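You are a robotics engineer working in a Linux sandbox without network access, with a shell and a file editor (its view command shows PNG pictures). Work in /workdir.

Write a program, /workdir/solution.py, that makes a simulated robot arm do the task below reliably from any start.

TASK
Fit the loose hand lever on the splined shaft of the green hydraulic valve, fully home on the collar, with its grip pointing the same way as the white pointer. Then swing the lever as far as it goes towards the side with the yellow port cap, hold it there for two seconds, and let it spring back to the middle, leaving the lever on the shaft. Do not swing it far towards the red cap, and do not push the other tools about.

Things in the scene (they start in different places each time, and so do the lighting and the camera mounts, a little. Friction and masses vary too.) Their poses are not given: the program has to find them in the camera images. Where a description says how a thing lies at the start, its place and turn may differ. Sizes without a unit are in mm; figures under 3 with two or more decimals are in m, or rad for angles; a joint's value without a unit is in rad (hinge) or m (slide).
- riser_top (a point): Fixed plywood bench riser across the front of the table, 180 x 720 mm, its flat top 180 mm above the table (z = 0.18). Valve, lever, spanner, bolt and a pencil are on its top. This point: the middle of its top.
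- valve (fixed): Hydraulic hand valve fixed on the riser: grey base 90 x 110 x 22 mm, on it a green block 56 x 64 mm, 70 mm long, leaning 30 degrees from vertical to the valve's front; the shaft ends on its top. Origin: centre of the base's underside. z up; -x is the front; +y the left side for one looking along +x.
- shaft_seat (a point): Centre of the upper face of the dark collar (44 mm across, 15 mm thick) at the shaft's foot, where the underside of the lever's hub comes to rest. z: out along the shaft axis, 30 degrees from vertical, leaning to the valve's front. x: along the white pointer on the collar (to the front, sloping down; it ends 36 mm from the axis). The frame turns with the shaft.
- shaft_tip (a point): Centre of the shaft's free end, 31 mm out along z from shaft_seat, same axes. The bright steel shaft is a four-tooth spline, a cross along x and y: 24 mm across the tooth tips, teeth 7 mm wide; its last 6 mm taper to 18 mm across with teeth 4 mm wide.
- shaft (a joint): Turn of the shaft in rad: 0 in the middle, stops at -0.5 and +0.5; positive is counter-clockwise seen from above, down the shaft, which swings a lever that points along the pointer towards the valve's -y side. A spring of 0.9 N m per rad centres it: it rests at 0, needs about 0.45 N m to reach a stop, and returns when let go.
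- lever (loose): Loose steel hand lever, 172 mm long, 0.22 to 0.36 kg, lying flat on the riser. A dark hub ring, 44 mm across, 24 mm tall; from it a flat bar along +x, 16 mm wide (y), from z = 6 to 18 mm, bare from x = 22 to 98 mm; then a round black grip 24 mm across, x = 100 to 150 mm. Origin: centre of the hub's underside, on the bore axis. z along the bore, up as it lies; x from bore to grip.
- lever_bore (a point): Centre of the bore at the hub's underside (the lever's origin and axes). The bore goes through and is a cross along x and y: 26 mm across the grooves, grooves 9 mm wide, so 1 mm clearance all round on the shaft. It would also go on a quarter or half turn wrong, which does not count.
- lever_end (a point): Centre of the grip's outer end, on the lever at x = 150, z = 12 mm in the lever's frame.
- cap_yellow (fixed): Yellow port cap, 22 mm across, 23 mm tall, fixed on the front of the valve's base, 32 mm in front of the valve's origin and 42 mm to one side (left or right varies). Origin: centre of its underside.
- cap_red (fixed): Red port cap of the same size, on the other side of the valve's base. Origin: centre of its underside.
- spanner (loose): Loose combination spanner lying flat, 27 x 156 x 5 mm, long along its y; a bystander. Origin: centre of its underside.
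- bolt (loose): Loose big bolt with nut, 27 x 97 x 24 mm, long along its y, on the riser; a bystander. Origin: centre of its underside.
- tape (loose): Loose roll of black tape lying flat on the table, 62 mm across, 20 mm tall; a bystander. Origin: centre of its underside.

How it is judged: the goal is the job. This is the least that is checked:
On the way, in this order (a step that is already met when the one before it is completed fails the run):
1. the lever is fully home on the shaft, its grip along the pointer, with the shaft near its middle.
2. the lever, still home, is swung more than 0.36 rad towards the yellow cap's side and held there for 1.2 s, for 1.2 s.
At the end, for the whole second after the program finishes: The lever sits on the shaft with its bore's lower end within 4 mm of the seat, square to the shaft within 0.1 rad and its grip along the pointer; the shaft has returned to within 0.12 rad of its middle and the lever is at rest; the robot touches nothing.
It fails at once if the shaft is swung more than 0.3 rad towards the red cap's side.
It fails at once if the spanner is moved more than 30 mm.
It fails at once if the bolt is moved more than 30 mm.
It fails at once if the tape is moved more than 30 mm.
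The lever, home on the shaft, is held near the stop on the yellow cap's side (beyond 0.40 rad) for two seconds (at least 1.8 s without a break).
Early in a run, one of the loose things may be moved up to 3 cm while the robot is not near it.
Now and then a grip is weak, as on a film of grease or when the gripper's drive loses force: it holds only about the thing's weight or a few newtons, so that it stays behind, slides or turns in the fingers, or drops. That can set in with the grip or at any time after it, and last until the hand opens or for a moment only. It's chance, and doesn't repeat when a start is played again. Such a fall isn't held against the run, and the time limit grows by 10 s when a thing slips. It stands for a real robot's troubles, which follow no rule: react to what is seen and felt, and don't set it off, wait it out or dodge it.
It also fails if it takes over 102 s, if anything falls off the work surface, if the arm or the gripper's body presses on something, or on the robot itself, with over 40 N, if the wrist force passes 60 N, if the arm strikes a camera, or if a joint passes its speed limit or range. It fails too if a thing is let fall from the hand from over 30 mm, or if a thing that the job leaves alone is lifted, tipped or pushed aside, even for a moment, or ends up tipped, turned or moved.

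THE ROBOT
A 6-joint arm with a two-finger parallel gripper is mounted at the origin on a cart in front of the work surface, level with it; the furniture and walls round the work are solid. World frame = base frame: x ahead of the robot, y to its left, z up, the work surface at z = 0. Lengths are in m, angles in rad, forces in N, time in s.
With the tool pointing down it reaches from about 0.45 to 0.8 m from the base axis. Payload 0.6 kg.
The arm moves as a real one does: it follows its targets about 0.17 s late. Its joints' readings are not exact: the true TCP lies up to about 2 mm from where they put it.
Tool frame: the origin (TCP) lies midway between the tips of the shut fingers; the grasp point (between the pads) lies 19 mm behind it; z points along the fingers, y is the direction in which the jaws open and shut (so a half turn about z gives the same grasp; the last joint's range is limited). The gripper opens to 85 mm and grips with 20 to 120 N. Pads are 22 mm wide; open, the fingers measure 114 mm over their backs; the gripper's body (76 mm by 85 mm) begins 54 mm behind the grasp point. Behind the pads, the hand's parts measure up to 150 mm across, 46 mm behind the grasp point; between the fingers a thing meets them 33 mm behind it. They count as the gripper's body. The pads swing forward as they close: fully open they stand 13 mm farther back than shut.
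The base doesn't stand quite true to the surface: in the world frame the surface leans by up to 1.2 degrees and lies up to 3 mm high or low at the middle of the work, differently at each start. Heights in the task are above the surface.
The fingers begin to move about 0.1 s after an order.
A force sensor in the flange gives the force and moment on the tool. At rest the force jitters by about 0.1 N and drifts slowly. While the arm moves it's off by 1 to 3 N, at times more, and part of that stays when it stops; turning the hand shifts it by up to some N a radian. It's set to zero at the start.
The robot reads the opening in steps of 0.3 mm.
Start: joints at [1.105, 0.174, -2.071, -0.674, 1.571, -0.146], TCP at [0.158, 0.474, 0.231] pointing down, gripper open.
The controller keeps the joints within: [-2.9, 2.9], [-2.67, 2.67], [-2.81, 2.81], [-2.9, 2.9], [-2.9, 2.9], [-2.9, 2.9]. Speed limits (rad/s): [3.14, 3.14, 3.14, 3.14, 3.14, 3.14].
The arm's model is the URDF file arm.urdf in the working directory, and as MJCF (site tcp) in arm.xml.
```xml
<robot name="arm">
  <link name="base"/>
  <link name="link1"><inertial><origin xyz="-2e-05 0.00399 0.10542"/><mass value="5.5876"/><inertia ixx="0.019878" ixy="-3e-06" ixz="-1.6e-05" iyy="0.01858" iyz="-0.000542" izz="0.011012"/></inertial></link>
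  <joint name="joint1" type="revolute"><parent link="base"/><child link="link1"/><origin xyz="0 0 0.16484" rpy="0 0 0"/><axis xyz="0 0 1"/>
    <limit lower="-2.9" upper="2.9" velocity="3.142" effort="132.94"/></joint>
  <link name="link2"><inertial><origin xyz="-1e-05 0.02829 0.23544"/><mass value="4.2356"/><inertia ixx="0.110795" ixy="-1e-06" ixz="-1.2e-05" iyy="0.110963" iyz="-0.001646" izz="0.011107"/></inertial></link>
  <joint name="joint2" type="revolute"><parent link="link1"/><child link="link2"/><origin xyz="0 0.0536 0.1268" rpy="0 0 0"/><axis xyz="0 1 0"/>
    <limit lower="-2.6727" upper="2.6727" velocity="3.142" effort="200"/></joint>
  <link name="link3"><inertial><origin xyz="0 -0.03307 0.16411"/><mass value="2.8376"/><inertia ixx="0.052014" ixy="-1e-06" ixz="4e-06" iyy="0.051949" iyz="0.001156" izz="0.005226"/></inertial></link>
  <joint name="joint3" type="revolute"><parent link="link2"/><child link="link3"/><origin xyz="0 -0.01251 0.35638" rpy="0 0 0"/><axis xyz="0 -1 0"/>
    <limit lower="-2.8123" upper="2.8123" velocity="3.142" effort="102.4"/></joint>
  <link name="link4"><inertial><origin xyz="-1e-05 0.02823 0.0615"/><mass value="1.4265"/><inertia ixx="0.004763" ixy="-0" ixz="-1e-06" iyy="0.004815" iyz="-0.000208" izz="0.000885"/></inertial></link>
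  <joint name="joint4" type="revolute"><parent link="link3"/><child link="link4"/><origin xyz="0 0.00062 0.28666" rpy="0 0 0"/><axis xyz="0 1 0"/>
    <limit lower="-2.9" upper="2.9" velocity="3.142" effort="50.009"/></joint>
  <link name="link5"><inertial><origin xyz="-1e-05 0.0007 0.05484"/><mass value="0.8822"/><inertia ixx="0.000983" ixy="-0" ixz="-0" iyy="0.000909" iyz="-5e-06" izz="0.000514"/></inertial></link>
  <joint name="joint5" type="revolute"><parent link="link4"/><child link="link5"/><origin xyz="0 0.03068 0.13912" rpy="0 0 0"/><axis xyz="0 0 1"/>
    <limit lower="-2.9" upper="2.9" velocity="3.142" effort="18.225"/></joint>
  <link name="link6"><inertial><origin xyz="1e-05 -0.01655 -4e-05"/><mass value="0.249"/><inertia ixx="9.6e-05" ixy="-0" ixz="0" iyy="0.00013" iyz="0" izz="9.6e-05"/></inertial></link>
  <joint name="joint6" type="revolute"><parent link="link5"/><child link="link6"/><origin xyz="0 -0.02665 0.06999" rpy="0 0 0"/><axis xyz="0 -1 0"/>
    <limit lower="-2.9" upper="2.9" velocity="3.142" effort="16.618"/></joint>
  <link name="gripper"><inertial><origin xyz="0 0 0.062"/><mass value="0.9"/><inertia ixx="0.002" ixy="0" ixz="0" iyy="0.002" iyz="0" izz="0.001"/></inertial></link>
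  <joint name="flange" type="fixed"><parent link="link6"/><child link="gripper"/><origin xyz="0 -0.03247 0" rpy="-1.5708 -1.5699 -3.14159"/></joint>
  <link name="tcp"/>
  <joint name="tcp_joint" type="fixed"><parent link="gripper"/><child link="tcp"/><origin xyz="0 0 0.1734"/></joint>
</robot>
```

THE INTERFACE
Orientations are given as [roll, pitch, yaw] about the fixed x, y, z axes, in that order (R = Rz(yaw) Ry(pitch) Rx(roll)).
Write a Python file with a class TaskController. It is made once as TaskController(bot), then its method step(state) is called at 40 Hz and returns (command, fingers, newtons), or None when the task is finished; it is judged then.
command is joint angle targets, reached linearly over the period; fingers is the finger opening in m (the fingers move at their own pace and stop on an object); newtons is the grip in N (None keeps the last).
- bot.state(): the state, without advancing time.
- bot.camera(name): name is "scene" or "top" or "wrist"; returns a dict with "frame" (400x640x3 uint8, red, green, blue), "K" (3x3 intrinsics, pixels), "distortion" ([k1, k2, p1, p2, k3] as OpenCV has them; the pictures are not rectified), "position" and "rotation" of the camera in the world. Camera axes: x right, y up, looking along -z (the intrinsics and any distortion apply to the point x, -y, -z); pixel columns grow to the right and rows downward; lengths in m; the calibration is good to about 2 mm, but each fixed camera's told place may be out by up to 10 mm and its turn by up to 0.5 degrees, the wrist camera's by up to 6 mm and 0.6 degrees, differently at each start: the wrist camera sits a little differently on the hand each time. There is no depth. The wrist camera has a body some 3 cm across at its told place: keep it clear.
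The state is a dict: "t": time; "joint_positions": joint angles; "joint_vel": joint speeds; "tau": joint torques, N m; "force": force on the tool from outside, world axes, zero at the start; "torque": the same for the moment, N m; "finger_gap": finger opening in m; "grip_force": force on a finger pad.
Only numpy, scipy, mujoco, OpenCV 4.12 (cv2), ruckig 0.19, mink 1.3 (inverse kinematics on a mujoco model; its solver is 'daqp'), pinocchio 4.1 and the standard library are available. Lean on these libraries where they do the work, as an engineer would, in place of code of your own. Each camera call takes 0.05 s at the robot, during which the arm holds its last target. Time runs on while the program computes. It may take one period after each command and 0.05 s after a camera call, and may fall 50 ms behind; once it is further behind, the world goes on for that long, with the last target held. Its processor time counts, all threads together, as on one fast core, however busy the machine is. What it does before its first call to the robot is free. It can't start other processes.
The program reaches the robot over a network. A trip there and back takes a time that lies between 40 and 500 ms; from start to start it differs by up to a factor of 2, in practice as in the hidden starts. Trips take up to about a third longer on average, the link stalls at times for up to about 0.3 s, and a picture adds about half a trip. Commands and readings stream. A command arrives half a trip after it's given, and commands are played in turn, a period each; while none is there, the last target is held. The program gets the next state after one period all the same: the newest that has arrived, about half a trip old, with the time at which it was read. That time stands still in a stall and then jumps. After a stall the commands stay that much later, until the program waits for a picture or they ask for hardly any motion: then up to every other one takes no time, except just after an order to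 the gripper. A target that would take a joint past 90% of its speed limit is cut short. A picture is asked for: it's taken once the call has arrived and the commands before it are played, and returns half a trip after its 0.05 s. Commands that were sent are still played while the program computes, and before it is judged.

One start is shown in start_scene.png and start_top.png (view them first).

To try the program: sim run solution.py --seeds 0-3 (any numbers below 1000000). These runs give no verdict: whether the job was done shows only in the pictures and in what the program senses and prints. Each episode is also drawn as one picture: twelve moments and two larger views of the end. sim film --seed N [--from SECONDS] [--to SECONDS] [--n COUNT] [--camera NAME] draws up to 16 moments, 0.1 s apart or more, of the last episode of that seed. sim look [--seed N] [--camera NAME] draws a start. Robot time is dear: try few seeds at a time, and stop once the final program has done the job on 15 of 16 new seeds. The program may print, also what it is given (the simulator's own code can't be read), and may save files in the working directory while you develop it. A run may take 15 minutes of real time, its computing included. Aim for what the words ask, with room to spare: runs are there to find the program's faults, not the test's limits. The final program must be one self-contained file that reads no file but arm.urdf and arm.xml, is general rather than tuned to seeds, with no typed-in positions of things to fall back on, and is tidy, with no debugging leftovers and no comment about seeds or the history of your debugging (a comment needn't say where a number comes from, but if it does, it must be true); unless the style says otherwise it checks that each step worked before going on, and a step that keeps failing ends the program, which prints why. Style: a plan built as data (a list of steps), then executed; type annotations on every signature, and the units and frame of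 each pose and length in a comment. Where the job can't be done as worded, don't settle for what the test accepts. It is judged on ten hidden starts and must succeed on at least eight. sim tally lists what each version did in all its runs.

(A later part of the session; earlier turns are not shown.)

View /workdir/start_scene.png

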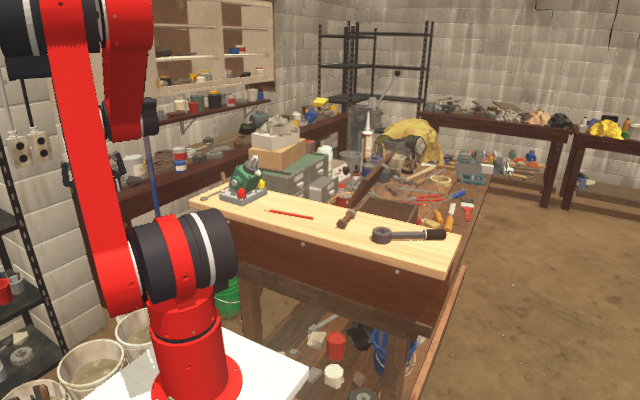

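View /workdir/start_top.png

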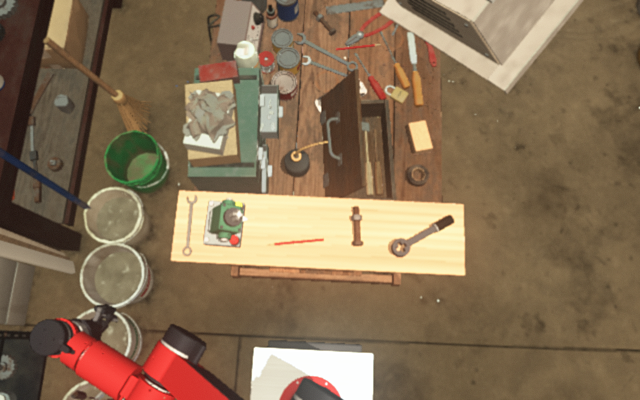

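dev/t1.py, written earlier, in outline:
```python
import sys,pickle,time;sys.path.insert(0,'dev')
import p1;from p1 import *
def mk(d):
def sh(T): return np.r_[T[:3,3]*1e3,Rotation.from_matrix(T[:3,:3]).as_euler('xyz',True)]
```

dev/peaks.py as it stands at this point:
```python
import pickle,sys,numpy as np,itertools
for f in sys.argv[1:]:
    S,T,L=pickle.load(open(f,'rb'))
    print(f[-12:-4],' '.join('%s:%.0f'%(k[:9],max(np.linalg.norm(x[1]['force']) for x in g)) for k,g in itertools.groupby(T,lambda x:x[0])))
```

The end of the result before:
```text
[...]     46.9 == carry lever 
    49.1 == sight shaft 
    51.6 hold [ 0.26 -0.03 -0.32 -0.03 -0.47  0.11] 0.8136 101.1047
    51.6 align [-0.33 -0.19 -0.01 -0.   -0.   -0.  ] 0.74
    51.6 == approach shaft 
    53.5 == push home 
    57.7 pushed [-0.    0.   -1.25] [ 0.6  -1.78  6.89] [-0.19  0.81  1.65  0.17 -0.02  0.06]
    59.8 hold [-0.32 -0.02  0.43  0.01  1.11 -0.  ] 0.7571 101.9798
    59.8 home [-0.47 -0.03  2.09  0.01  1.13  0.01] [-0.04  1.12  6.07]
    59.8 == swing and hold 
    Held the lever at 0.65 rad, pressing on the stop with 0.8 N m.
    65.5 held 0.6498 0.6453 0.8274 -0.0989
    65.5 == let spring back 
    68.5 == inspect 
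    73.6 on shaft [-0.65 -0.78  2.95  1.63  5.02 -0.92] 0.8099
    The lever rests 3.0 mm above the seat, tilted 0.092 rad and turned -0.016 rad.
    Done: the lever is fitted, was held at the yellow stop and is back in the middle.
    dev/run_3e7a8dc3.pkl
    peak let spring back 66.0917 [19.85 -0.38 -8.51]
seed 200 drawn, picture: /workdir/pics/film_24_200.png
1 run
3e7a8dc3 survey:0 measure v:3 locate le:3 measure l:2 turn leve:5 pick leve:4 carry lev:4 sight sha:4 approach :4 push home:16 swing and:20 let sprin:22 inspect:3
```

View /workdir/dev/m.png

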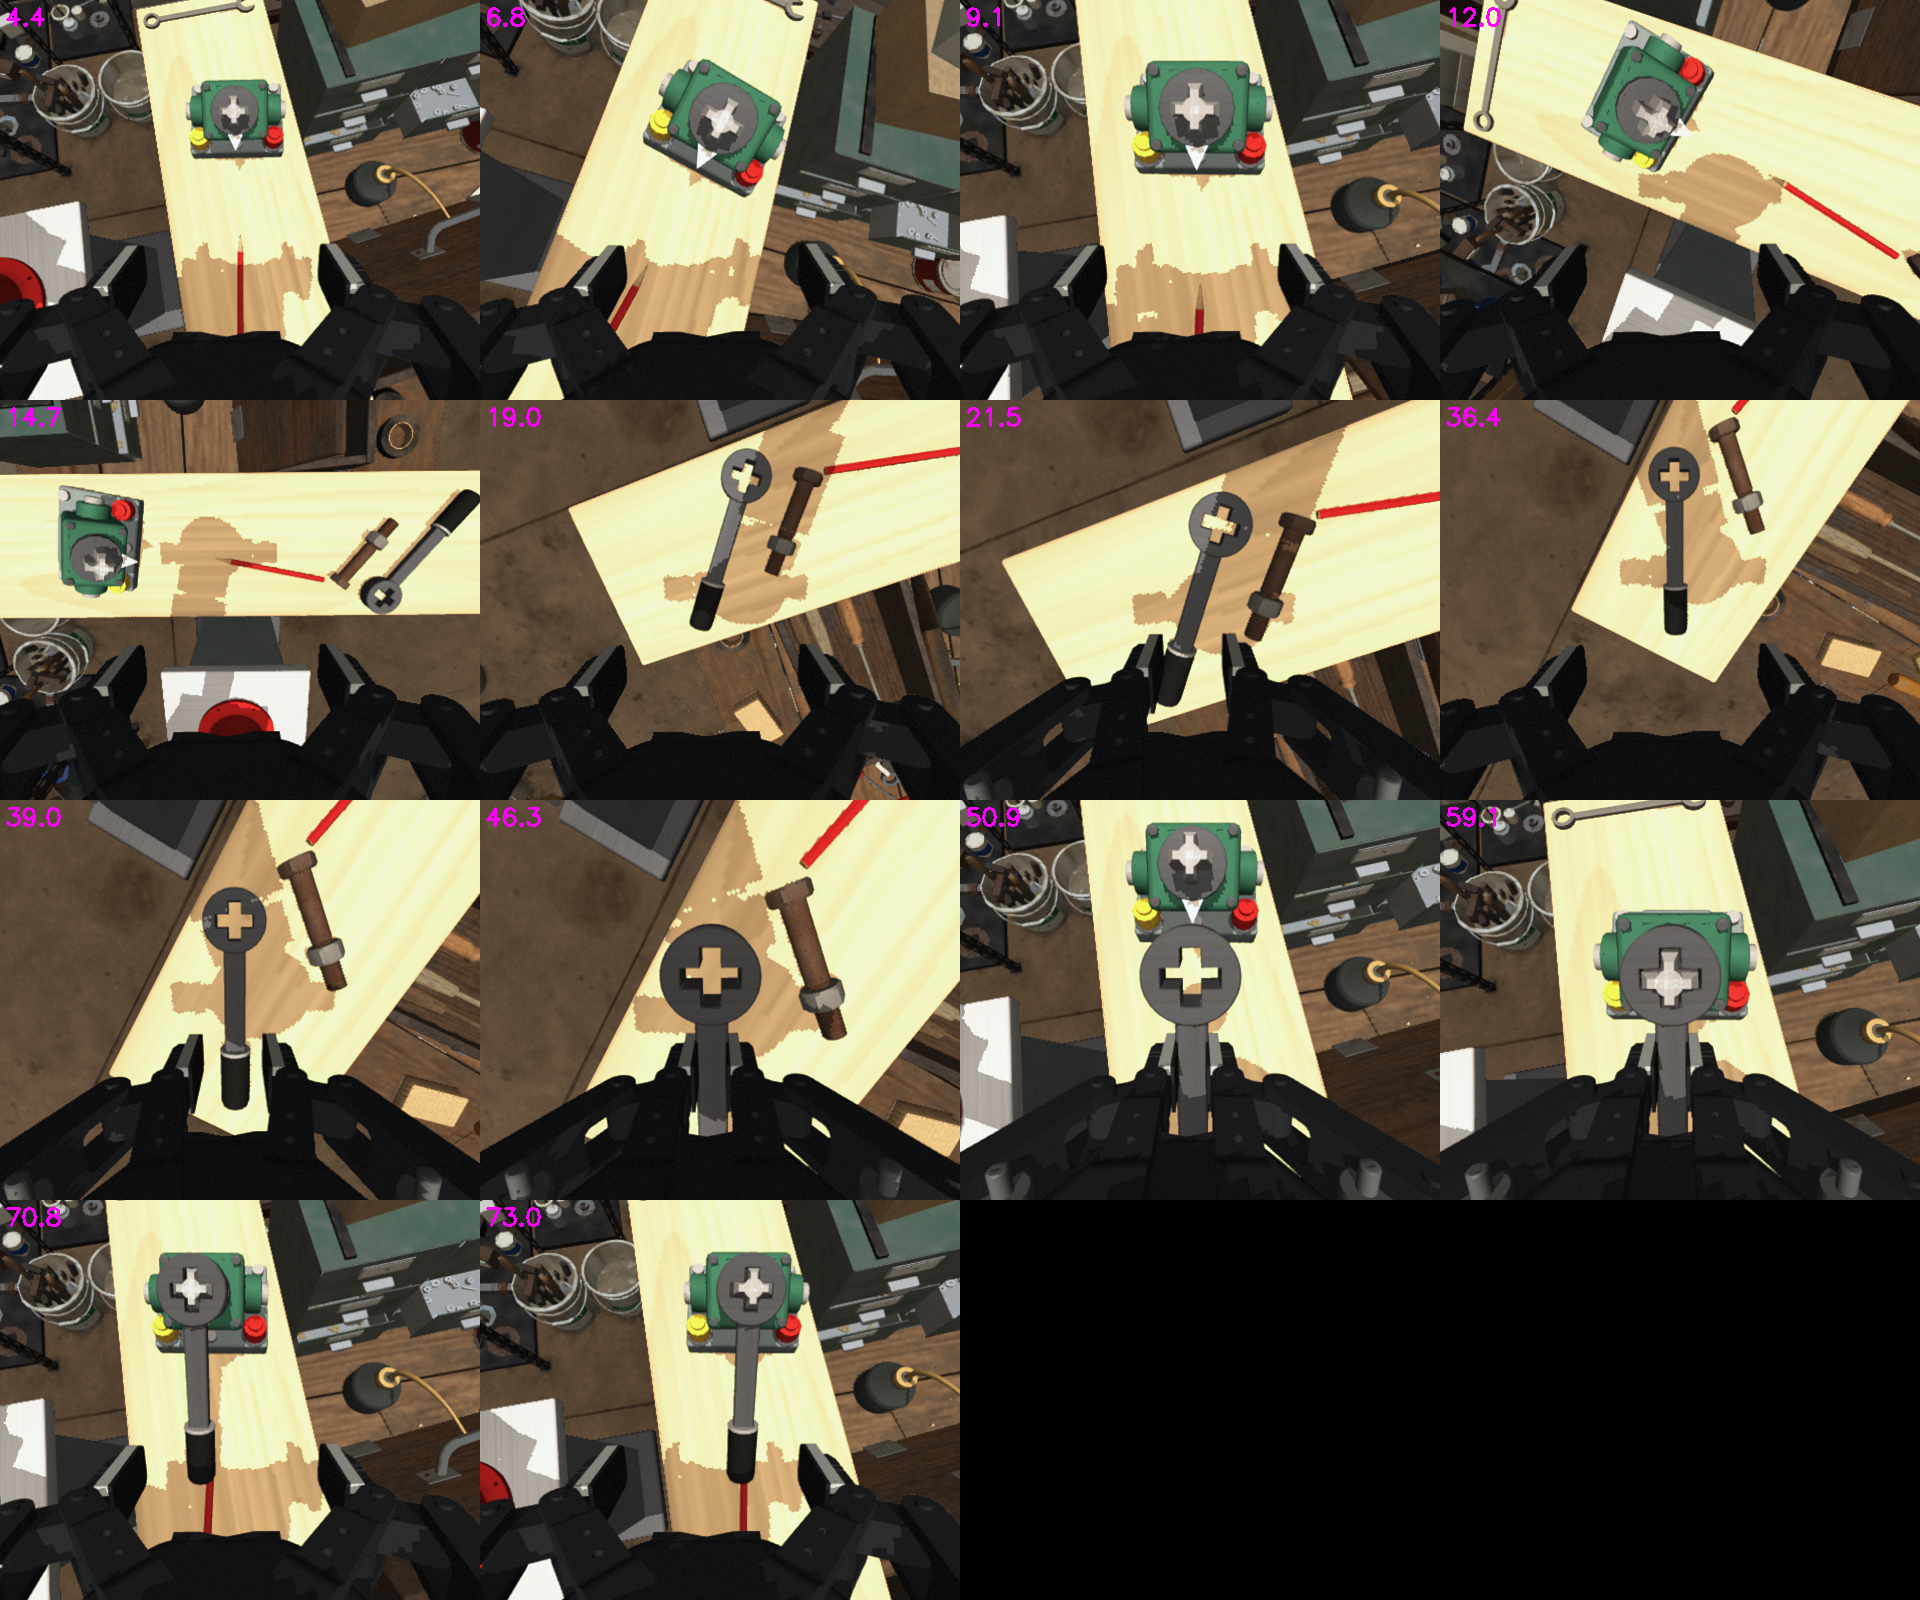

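```bash
cd /workdir; mv dev/run_* dev/old; cat dev/dbg.py - > dev/side.py <<'E'
_i=Job.inspect
def inspect(s):
    yield from _i(s)
    s.robot.opening=.02;V=[]
    for a in (-.7,0,.6):
        yield from s.robot.move(s.seat@pose((0,0,.015),(a,0,0))@pose((.05,0,.075))@GRASP,FREE);V.append((yield from s.robot.look()))
    f=fit_outline(np.vstack([HUB,HANDLE[:48]]),s.seat@pose((0,0,.002),(0,.07,0)),(.002,.002,.005,.06,.06,.06),V);log('side',inv(s.seat)@f.thing,f.match)
Job.inspect=inspect
E
sim run dev/side.py --seeds 202 | tail -12; cat > dev/t8.py <<'E'
import sys,pickle,glob;sys.path.insert(0,'dev')
from t1 import *
S,T,L=pickle.load(open(glob.glob('dev/run_*')[0],'rb'));seat=T[-1][4];V=[mk(s[2]).remounted(s[3]) for s in S[-3:]]
l=seat@[a for t,a in L if isinstance(a[0],str) and a[0]=='side'][0][1]
vs=[a for t,a in L if isinstance(a[0],str) and a[0]=='valve'][0][1]
tip=cross_walls(18,4,(31,31),OFF_BRIGHT,False)
cv2.imwrite('dev/m.png',np.vstack([np.hstack([draw(v,np.vstack([HUB,round_wall(22,(24,24),OFF_STEEL,40)]),l,50) for v in V]),np.hstack([draw(v,np.vstack([tip,round_wall(22,(0,0),OFF_STEEL,40)]),seat,50) for v in V])]))
E
python3 dev/t8.py
```

View /workdir/dev/m.png

```text
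    75.5 == swing and hold 
    Held the lever at 0.64 rad, pressing on the stop with 0.8 N m.
    81.2 held 0.6498 0.6445 0.8374 -0.0155
    81.2 == let spring back 
    84.1 == inspect 
    89.1 on shaft [-0.83  0.85  2.51  0.1   4.81  0.73] 0.9296
    The lever rests 2.5 mm above the seat, tilted 0.084 rad and turned 0.013 rad.
    Step 'inspect' failed: the pose is out of the arm's reach.
    94.8 == inspect RECOVER
    101.0 on shaft [-0.82  0.84  2.18  0.12  4.84  0.75] 0.8732
seed 202 drawn, picture: /workdir/pics/film_25_202.png
1 run
Traceback (most recent call last):
  File "/workdir/dev/t8.py", line 3, in <module>
    S,T,L=pickle.load(open(glob.glob('dev/run_*')[0],'rb'));seat=T[-1][4];V=[mk(s[2]).remounted(s[3]) for s in S[-3:]]
                           ~~~~~~~~~~~~~~~~~~~~~~^^^
IndexError: list index out of range
```

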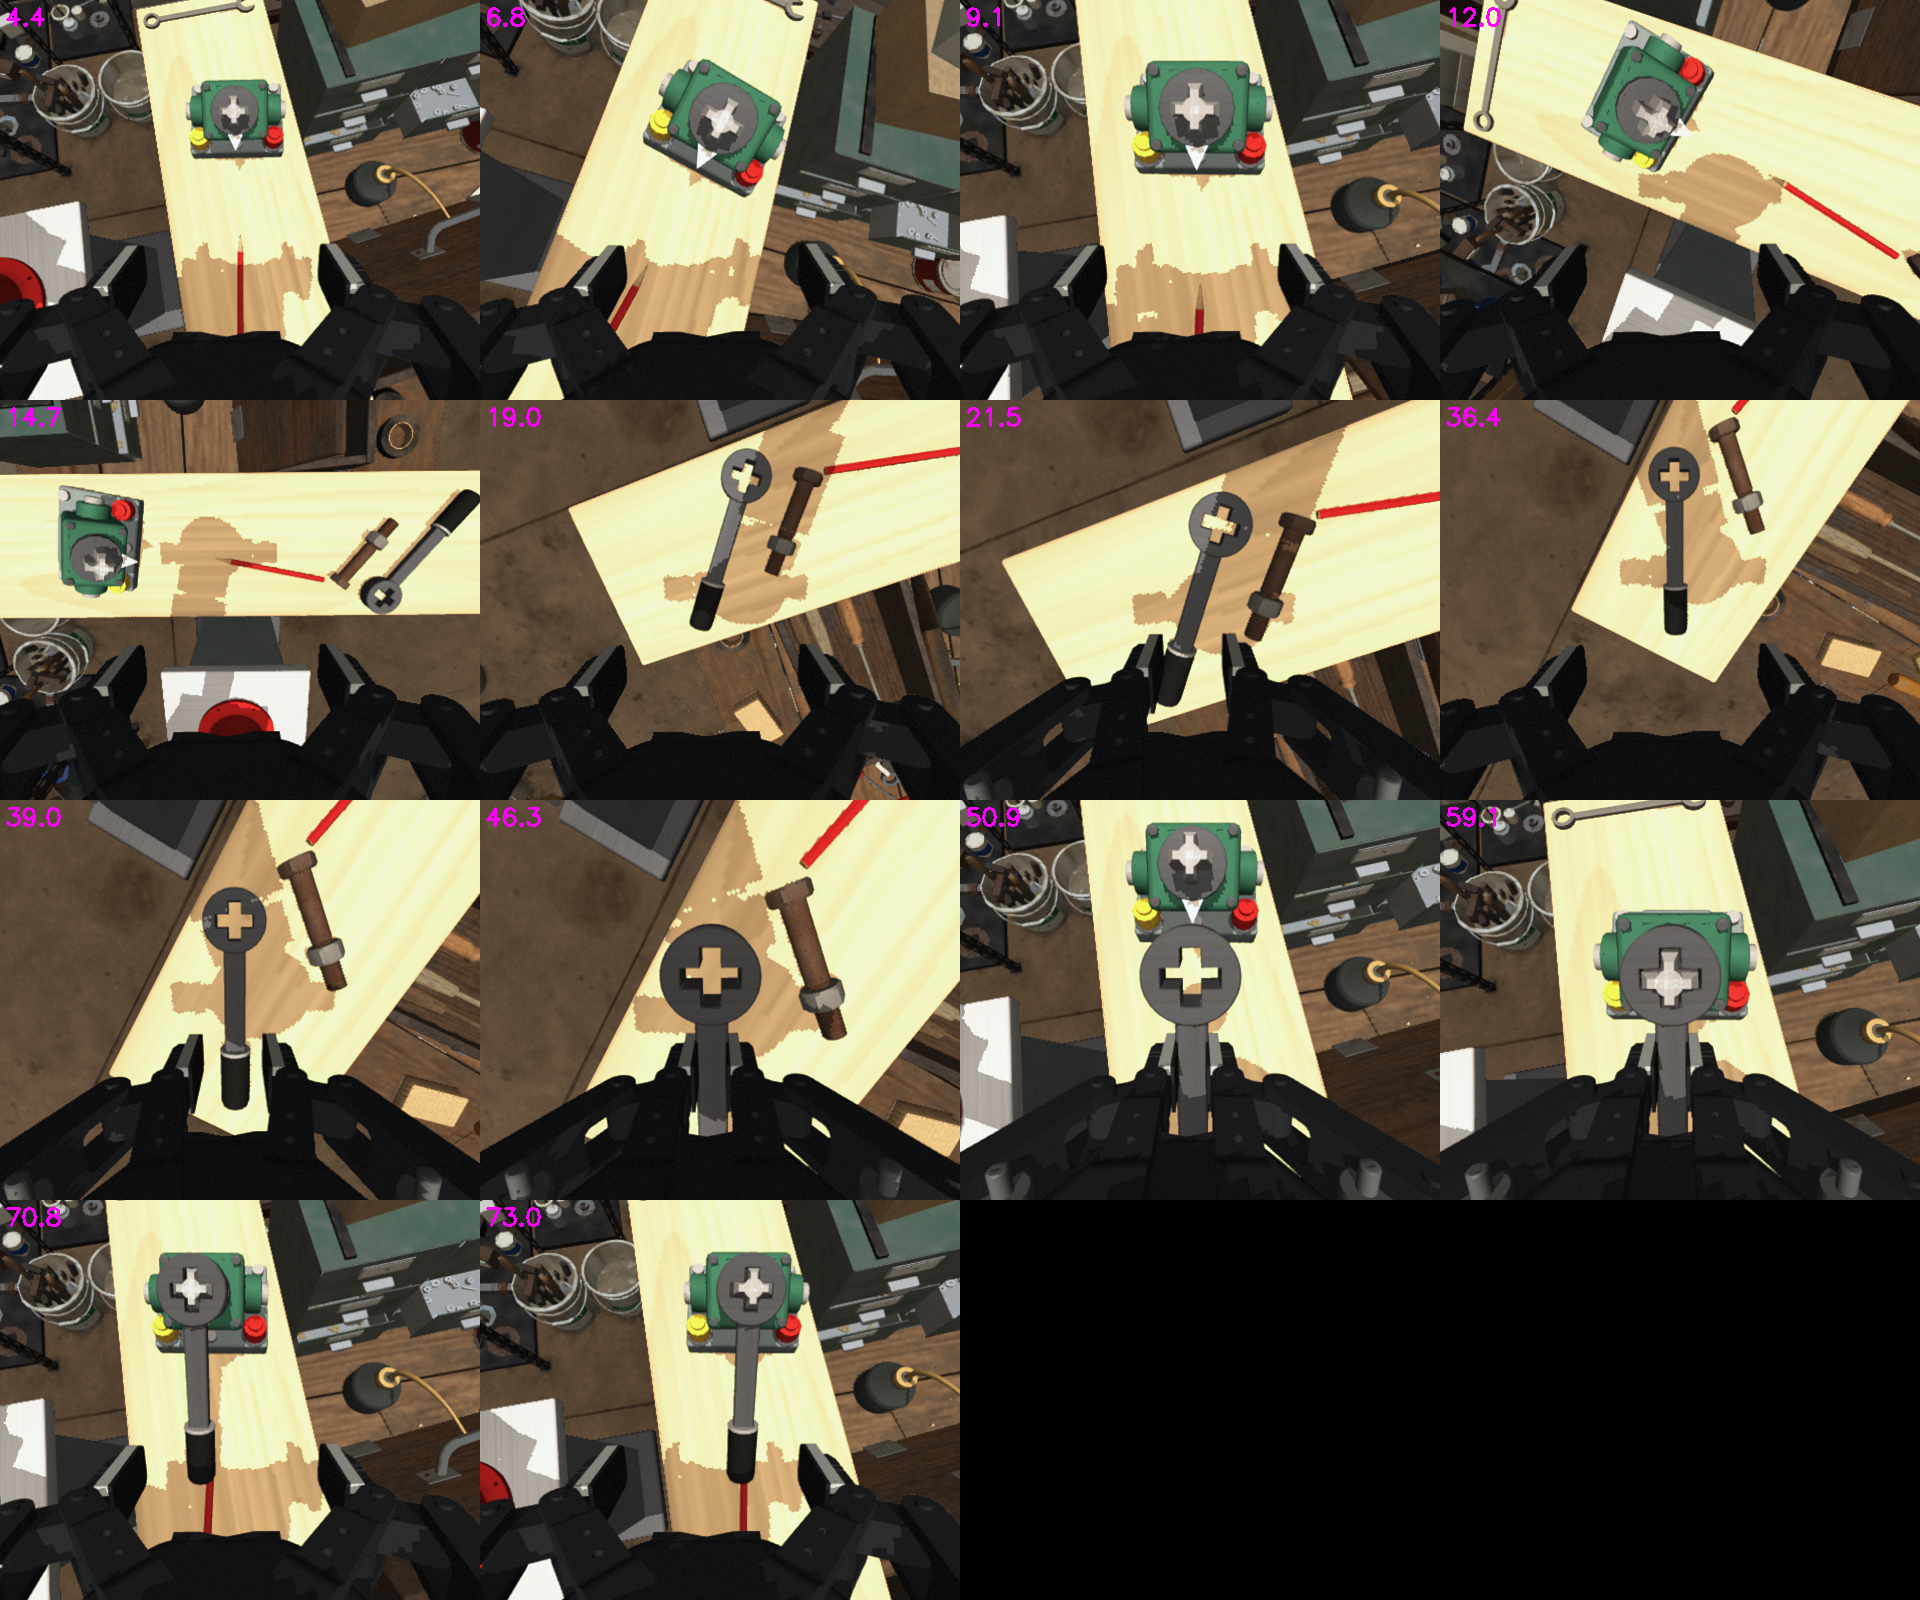

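```bash
cd /workdir; sed -i 's/for a in (-.7,0,.6)/for a in (0,-.4,-.7)/' dev/side.py; sim run dev/side.py --seeds 202 | tail -9; python3 dev/t8.py && cp dev/m.png dev/m3.png
```

View /workdir/dev/m3.png

```text
    66.7 == inspect 
    71.7 on shaft [-0.82  0.87  2.61  0.1   4.91  0.72] 0.9366
    The lever rests 2.6 mm above the seat, tilted 0.086 rad and turned 0.013 rad.
    78.0 side [-0.82  0.51  3.36 -0.83  4.41  0.67] 0.5
    Done: the lever is fitted, was held at the yellow stop and is back in the middle.
    dev/run_48bfc070.pkl
    peak let spring back 64.3083 [-14.32  -9.01   8.77]
seed 202 drawn, picture: /workdir/pics/film_26_202.png
1 run
```

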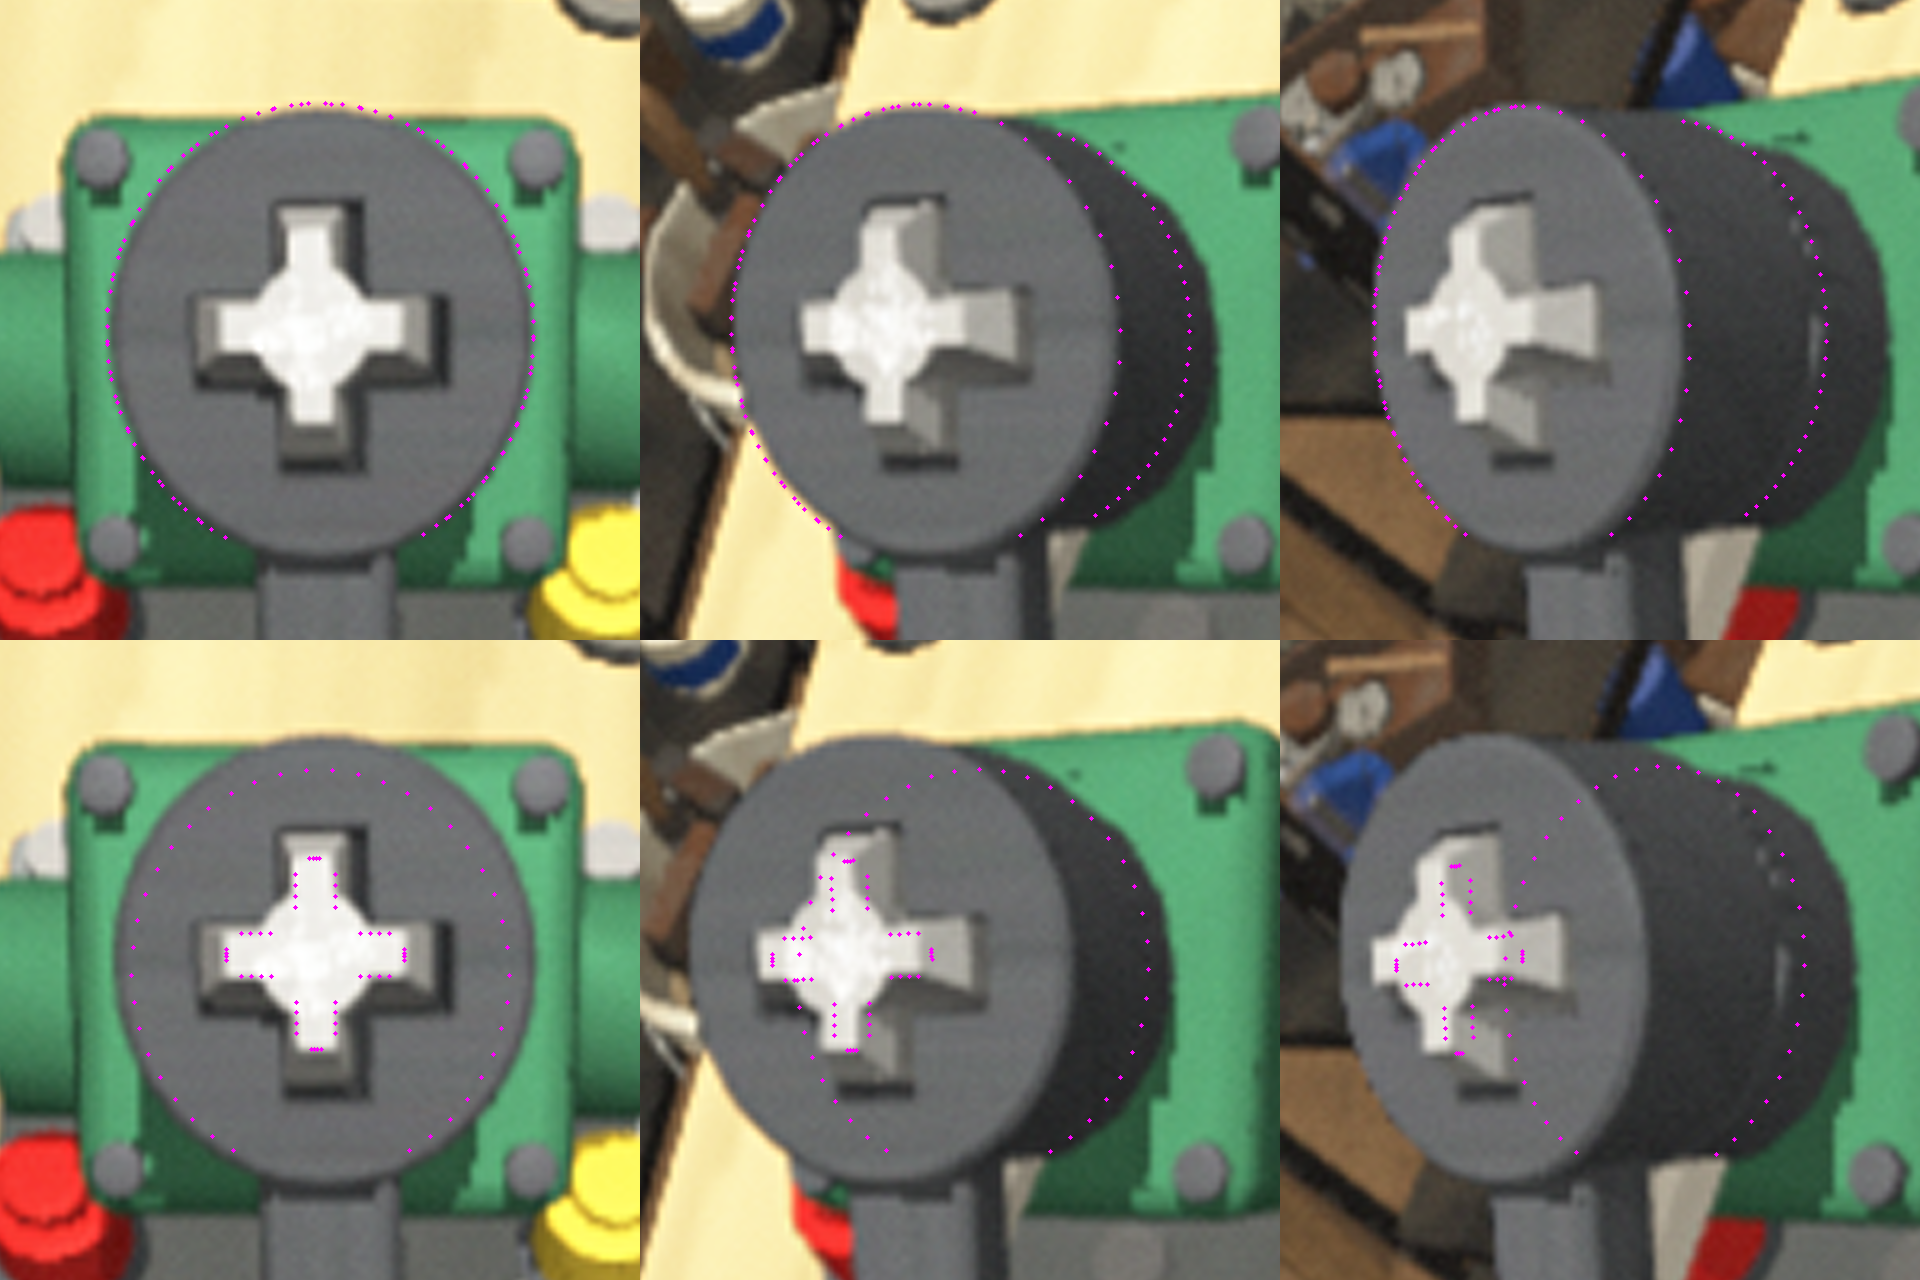

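```bash
cd /workdir; python3 - <<'E'
import sys,pickle,glob;sys.path.insert(0,'dev')
from t1 import *
S,T,L=pickle.load(open(glob.glob('dev/run_*')[0],'rb'))
for t,a in L:
    if 19<t<60: print(round(t,1),*[sh(x) if getattr(x,'shape',0)==(4,4) else x for x in a])
E
python3 dev/peaks.py dev/run_*
```

```text
20.4 lever [391.77 -84.98 177.08   0.07   0.49 -75.14] 0.9947368421052631
20.4 == turn lever into reach 
20.4 == draw lever forward 
20.4 == pick lever 
25.6 grip 0.015688 10.648584365844727
27.9 hold [-2.24 -1.43  0.75 -0.    0.06 -0.05] 0.1864406779661017 0.0
27.9 == pick lever RECOVER
29.7 == locate lever 
32.9 riser [435.27  -4.25 180.  ]
32.9 lever score 0.8458163738250732
32.9 == measure lever 
36.3 lever score 0.8386551737785339
36.3 lever [390.59 -83.93 176.95   0.05   1.21 -74.97] 0.9947368421052631
38.6 lever [390.49 -84.37 177.04   0.05   0.8  -74.97] 0.9894736842105263
38.6 == turn lever into reach 
38.6 == draw lever forward 
38.6 == pick lever 
43.4 grip 0.013319999999999999 101.96237325668335
45.7 hold [ 0.86 -1.24 -1.17  0.01 -0.78  0.02] 0.8983050847457628 101.31217002868652
45.7 == carry lever 
47.7 == sight shaft 
50.1 hold [ 0.05  0.05 -0.08 -0.03 -0.01 -0.08] 0.847457627118644 101.36454105377197
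50.1 align [-0.28 -0.05 -0.01 -0.   -0.   -0.  ] 0.76
50.1 == approach shaft 
51.9 == push home 
56.2 pushed [-0.  -0.  -1.4] [-0.1  -1.46  6.36] [-0.12  0.69  1.43  0.15 -0.02  0.05]
58.2 hold [-0.02  0.04 -0.18  0.    0.16 -0.  ] 0.8428571428571429 102.24787473678589
58.2 home [-0.21  0.02  1.25  0.    0.19  0.01] [-1.27  0.56  6.78]
58.2 == swing and hold 
48bfc070 survey:0 measure v:3 locate le:3 measure l:2 pick leve:3 locate le:3 measure l:3 pick leve:6 carry lev:5 sight sha:4 approach :4 push home:17 swing and:16 let sprin:19 inspect:3
```

```bash
cd /workdir; md5sum solution.py; sim run solution.py --seeds 300-307 | grep -v -e printed -e drawn
```

```text
d84f0e95f203298cea237534a60eb7d1  solution.py
seed 300: ran (52.55 s, 0.62 s of it while the program computed)
  peaks (forces smoothed over 0.04 s; joint_speed as a share of its limit): {'wrist_N': 23.15, 'joint_speed': 0.53}
    Held the lever at 0.63 rad, pressing on the stop with 0.8 N m.
    The lever rests 2.9 mm above the seat, tilted 0.088 rad and turned 0.013 rad.
    Done: the lever is fitted, was held at the yellow stop and is back in the middle.
seed 301: ran (70.13 s, 0.8 s of it while the program computed)
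  peaks (forces smoothed over 0.04 s; joint_speed as a share of its limit): {'wrist_N': 15.25, 'joint_speed': 0.53}
    Step 'carry lever' failed: the lever has slipped in the fingers.
    Held the lever at 0.63 rad, pressing on the stop with 0.6 N m.
    The lever rests 2.1 mm above the seat, tilted 0.091 rad and turned 0.011 rad.
    Done: the lever is fitted, was held at the yellow stop and is back in the middle.
seed 302: ran (50.46 s, 0.62 s of it while the program computed)
  peaks (forces smoothed over 0.04 s; joint_speed as a share of its limit): {'wrist_N': 13.34, 'joint_speed': 0.53}
    Held the lever at 0.65 rad, pressing on the stop with 0.9 N m.
    The lever rests 1.9 mm above the seat, tilted 0.075 rad and turned -0.018 rad.
    Done: the lever is fitted, was held at the yellow stop and is back in the middle.
seed 303: stopped at 23.20 s: the force at the wrist passed 60 N (23.2 s, 0.63 s of it while the program computed)
  peaks (forces smoothed over 0.04 s; joint_speed as a share of its limit): {'wrist_N': 60.92, 'joint_speed': 0.6}
seed 304: ran (53.84 s, 0.75 s of it while the program computed)
  peaks (forces smoothed over 0.04 s; joint_speed as a share of its limit): {'wrist_N': 14.98, 'joint_speed': 0.53}
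    Held the lever at 0.65 rad, pressing on the stop with 0.8 N m.
    The lever rests 2.7 mm above the seat, tilted 0.080 rad and turned -0.019 rad.
    Done: the lever is fitted, was held at the yellow stop and is back in the middle.
seed 305: ran (64.61 s, 0.86 s of it while the program computed)
  peaks (forces smoothed over 0.04 s; joint_speed as a share of its limit): {'wrist_N': 15.62, 'joint_speed': 0.54}
    Held the lever at 0.63 rad, pressing on the stop with 0.7 N m.
    The lever rests 2.0 mm above the seat, tilted 0.089 rad and turned 0.011 rad.
    Done: the lever is fitted, was held at the yellow stop and is back in the middle.
seed 306: ran (66.64 s, 0.69 s of it while the program computed)
  peaks (forces smoothed over 0.04 s; joint_speed as a share of its limit): {'wrist_N': 18.19, 'joint_speed': 0.53}
    Held the lever at 0.63 rad, pressing on the stop with 0.8 N m.
    The lever rests 2.4 mm above the seat, tilted 0.084 rad and turned 0.013 rad.
    Done: the lever is fitted, was held at the yellow stop and is back in the middle.
seed 307: ran (54.68 s, 0.66 s of it while the program computed)
  peaks (forces smoothed over 0.04 s; joint_speed as a share of its limit): {'wrist_N': 9.31, 'joint_speed': 0.53}
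    Held the lever at 0.64 rad, pressing on the stop with 0.8 N m.
    The lever rests 2.9 mm above the seat, tilted 0.089 rad and turned 0.013 rad.
    Done: the lever is fitted, was held at the yellow stop and is back in the middle.
8 run
```

```bash
cd /workdir; cp pics/film_*_303.png dev/m.png; f=$(sim film --seed 303 --from 19.5 --to 23.2 --n 9 --camera wrist | sed 's/picture: //'); cp $f dev/m2.png
```

View /workdir/dev/m.png

View /workdir/dev/m2.png

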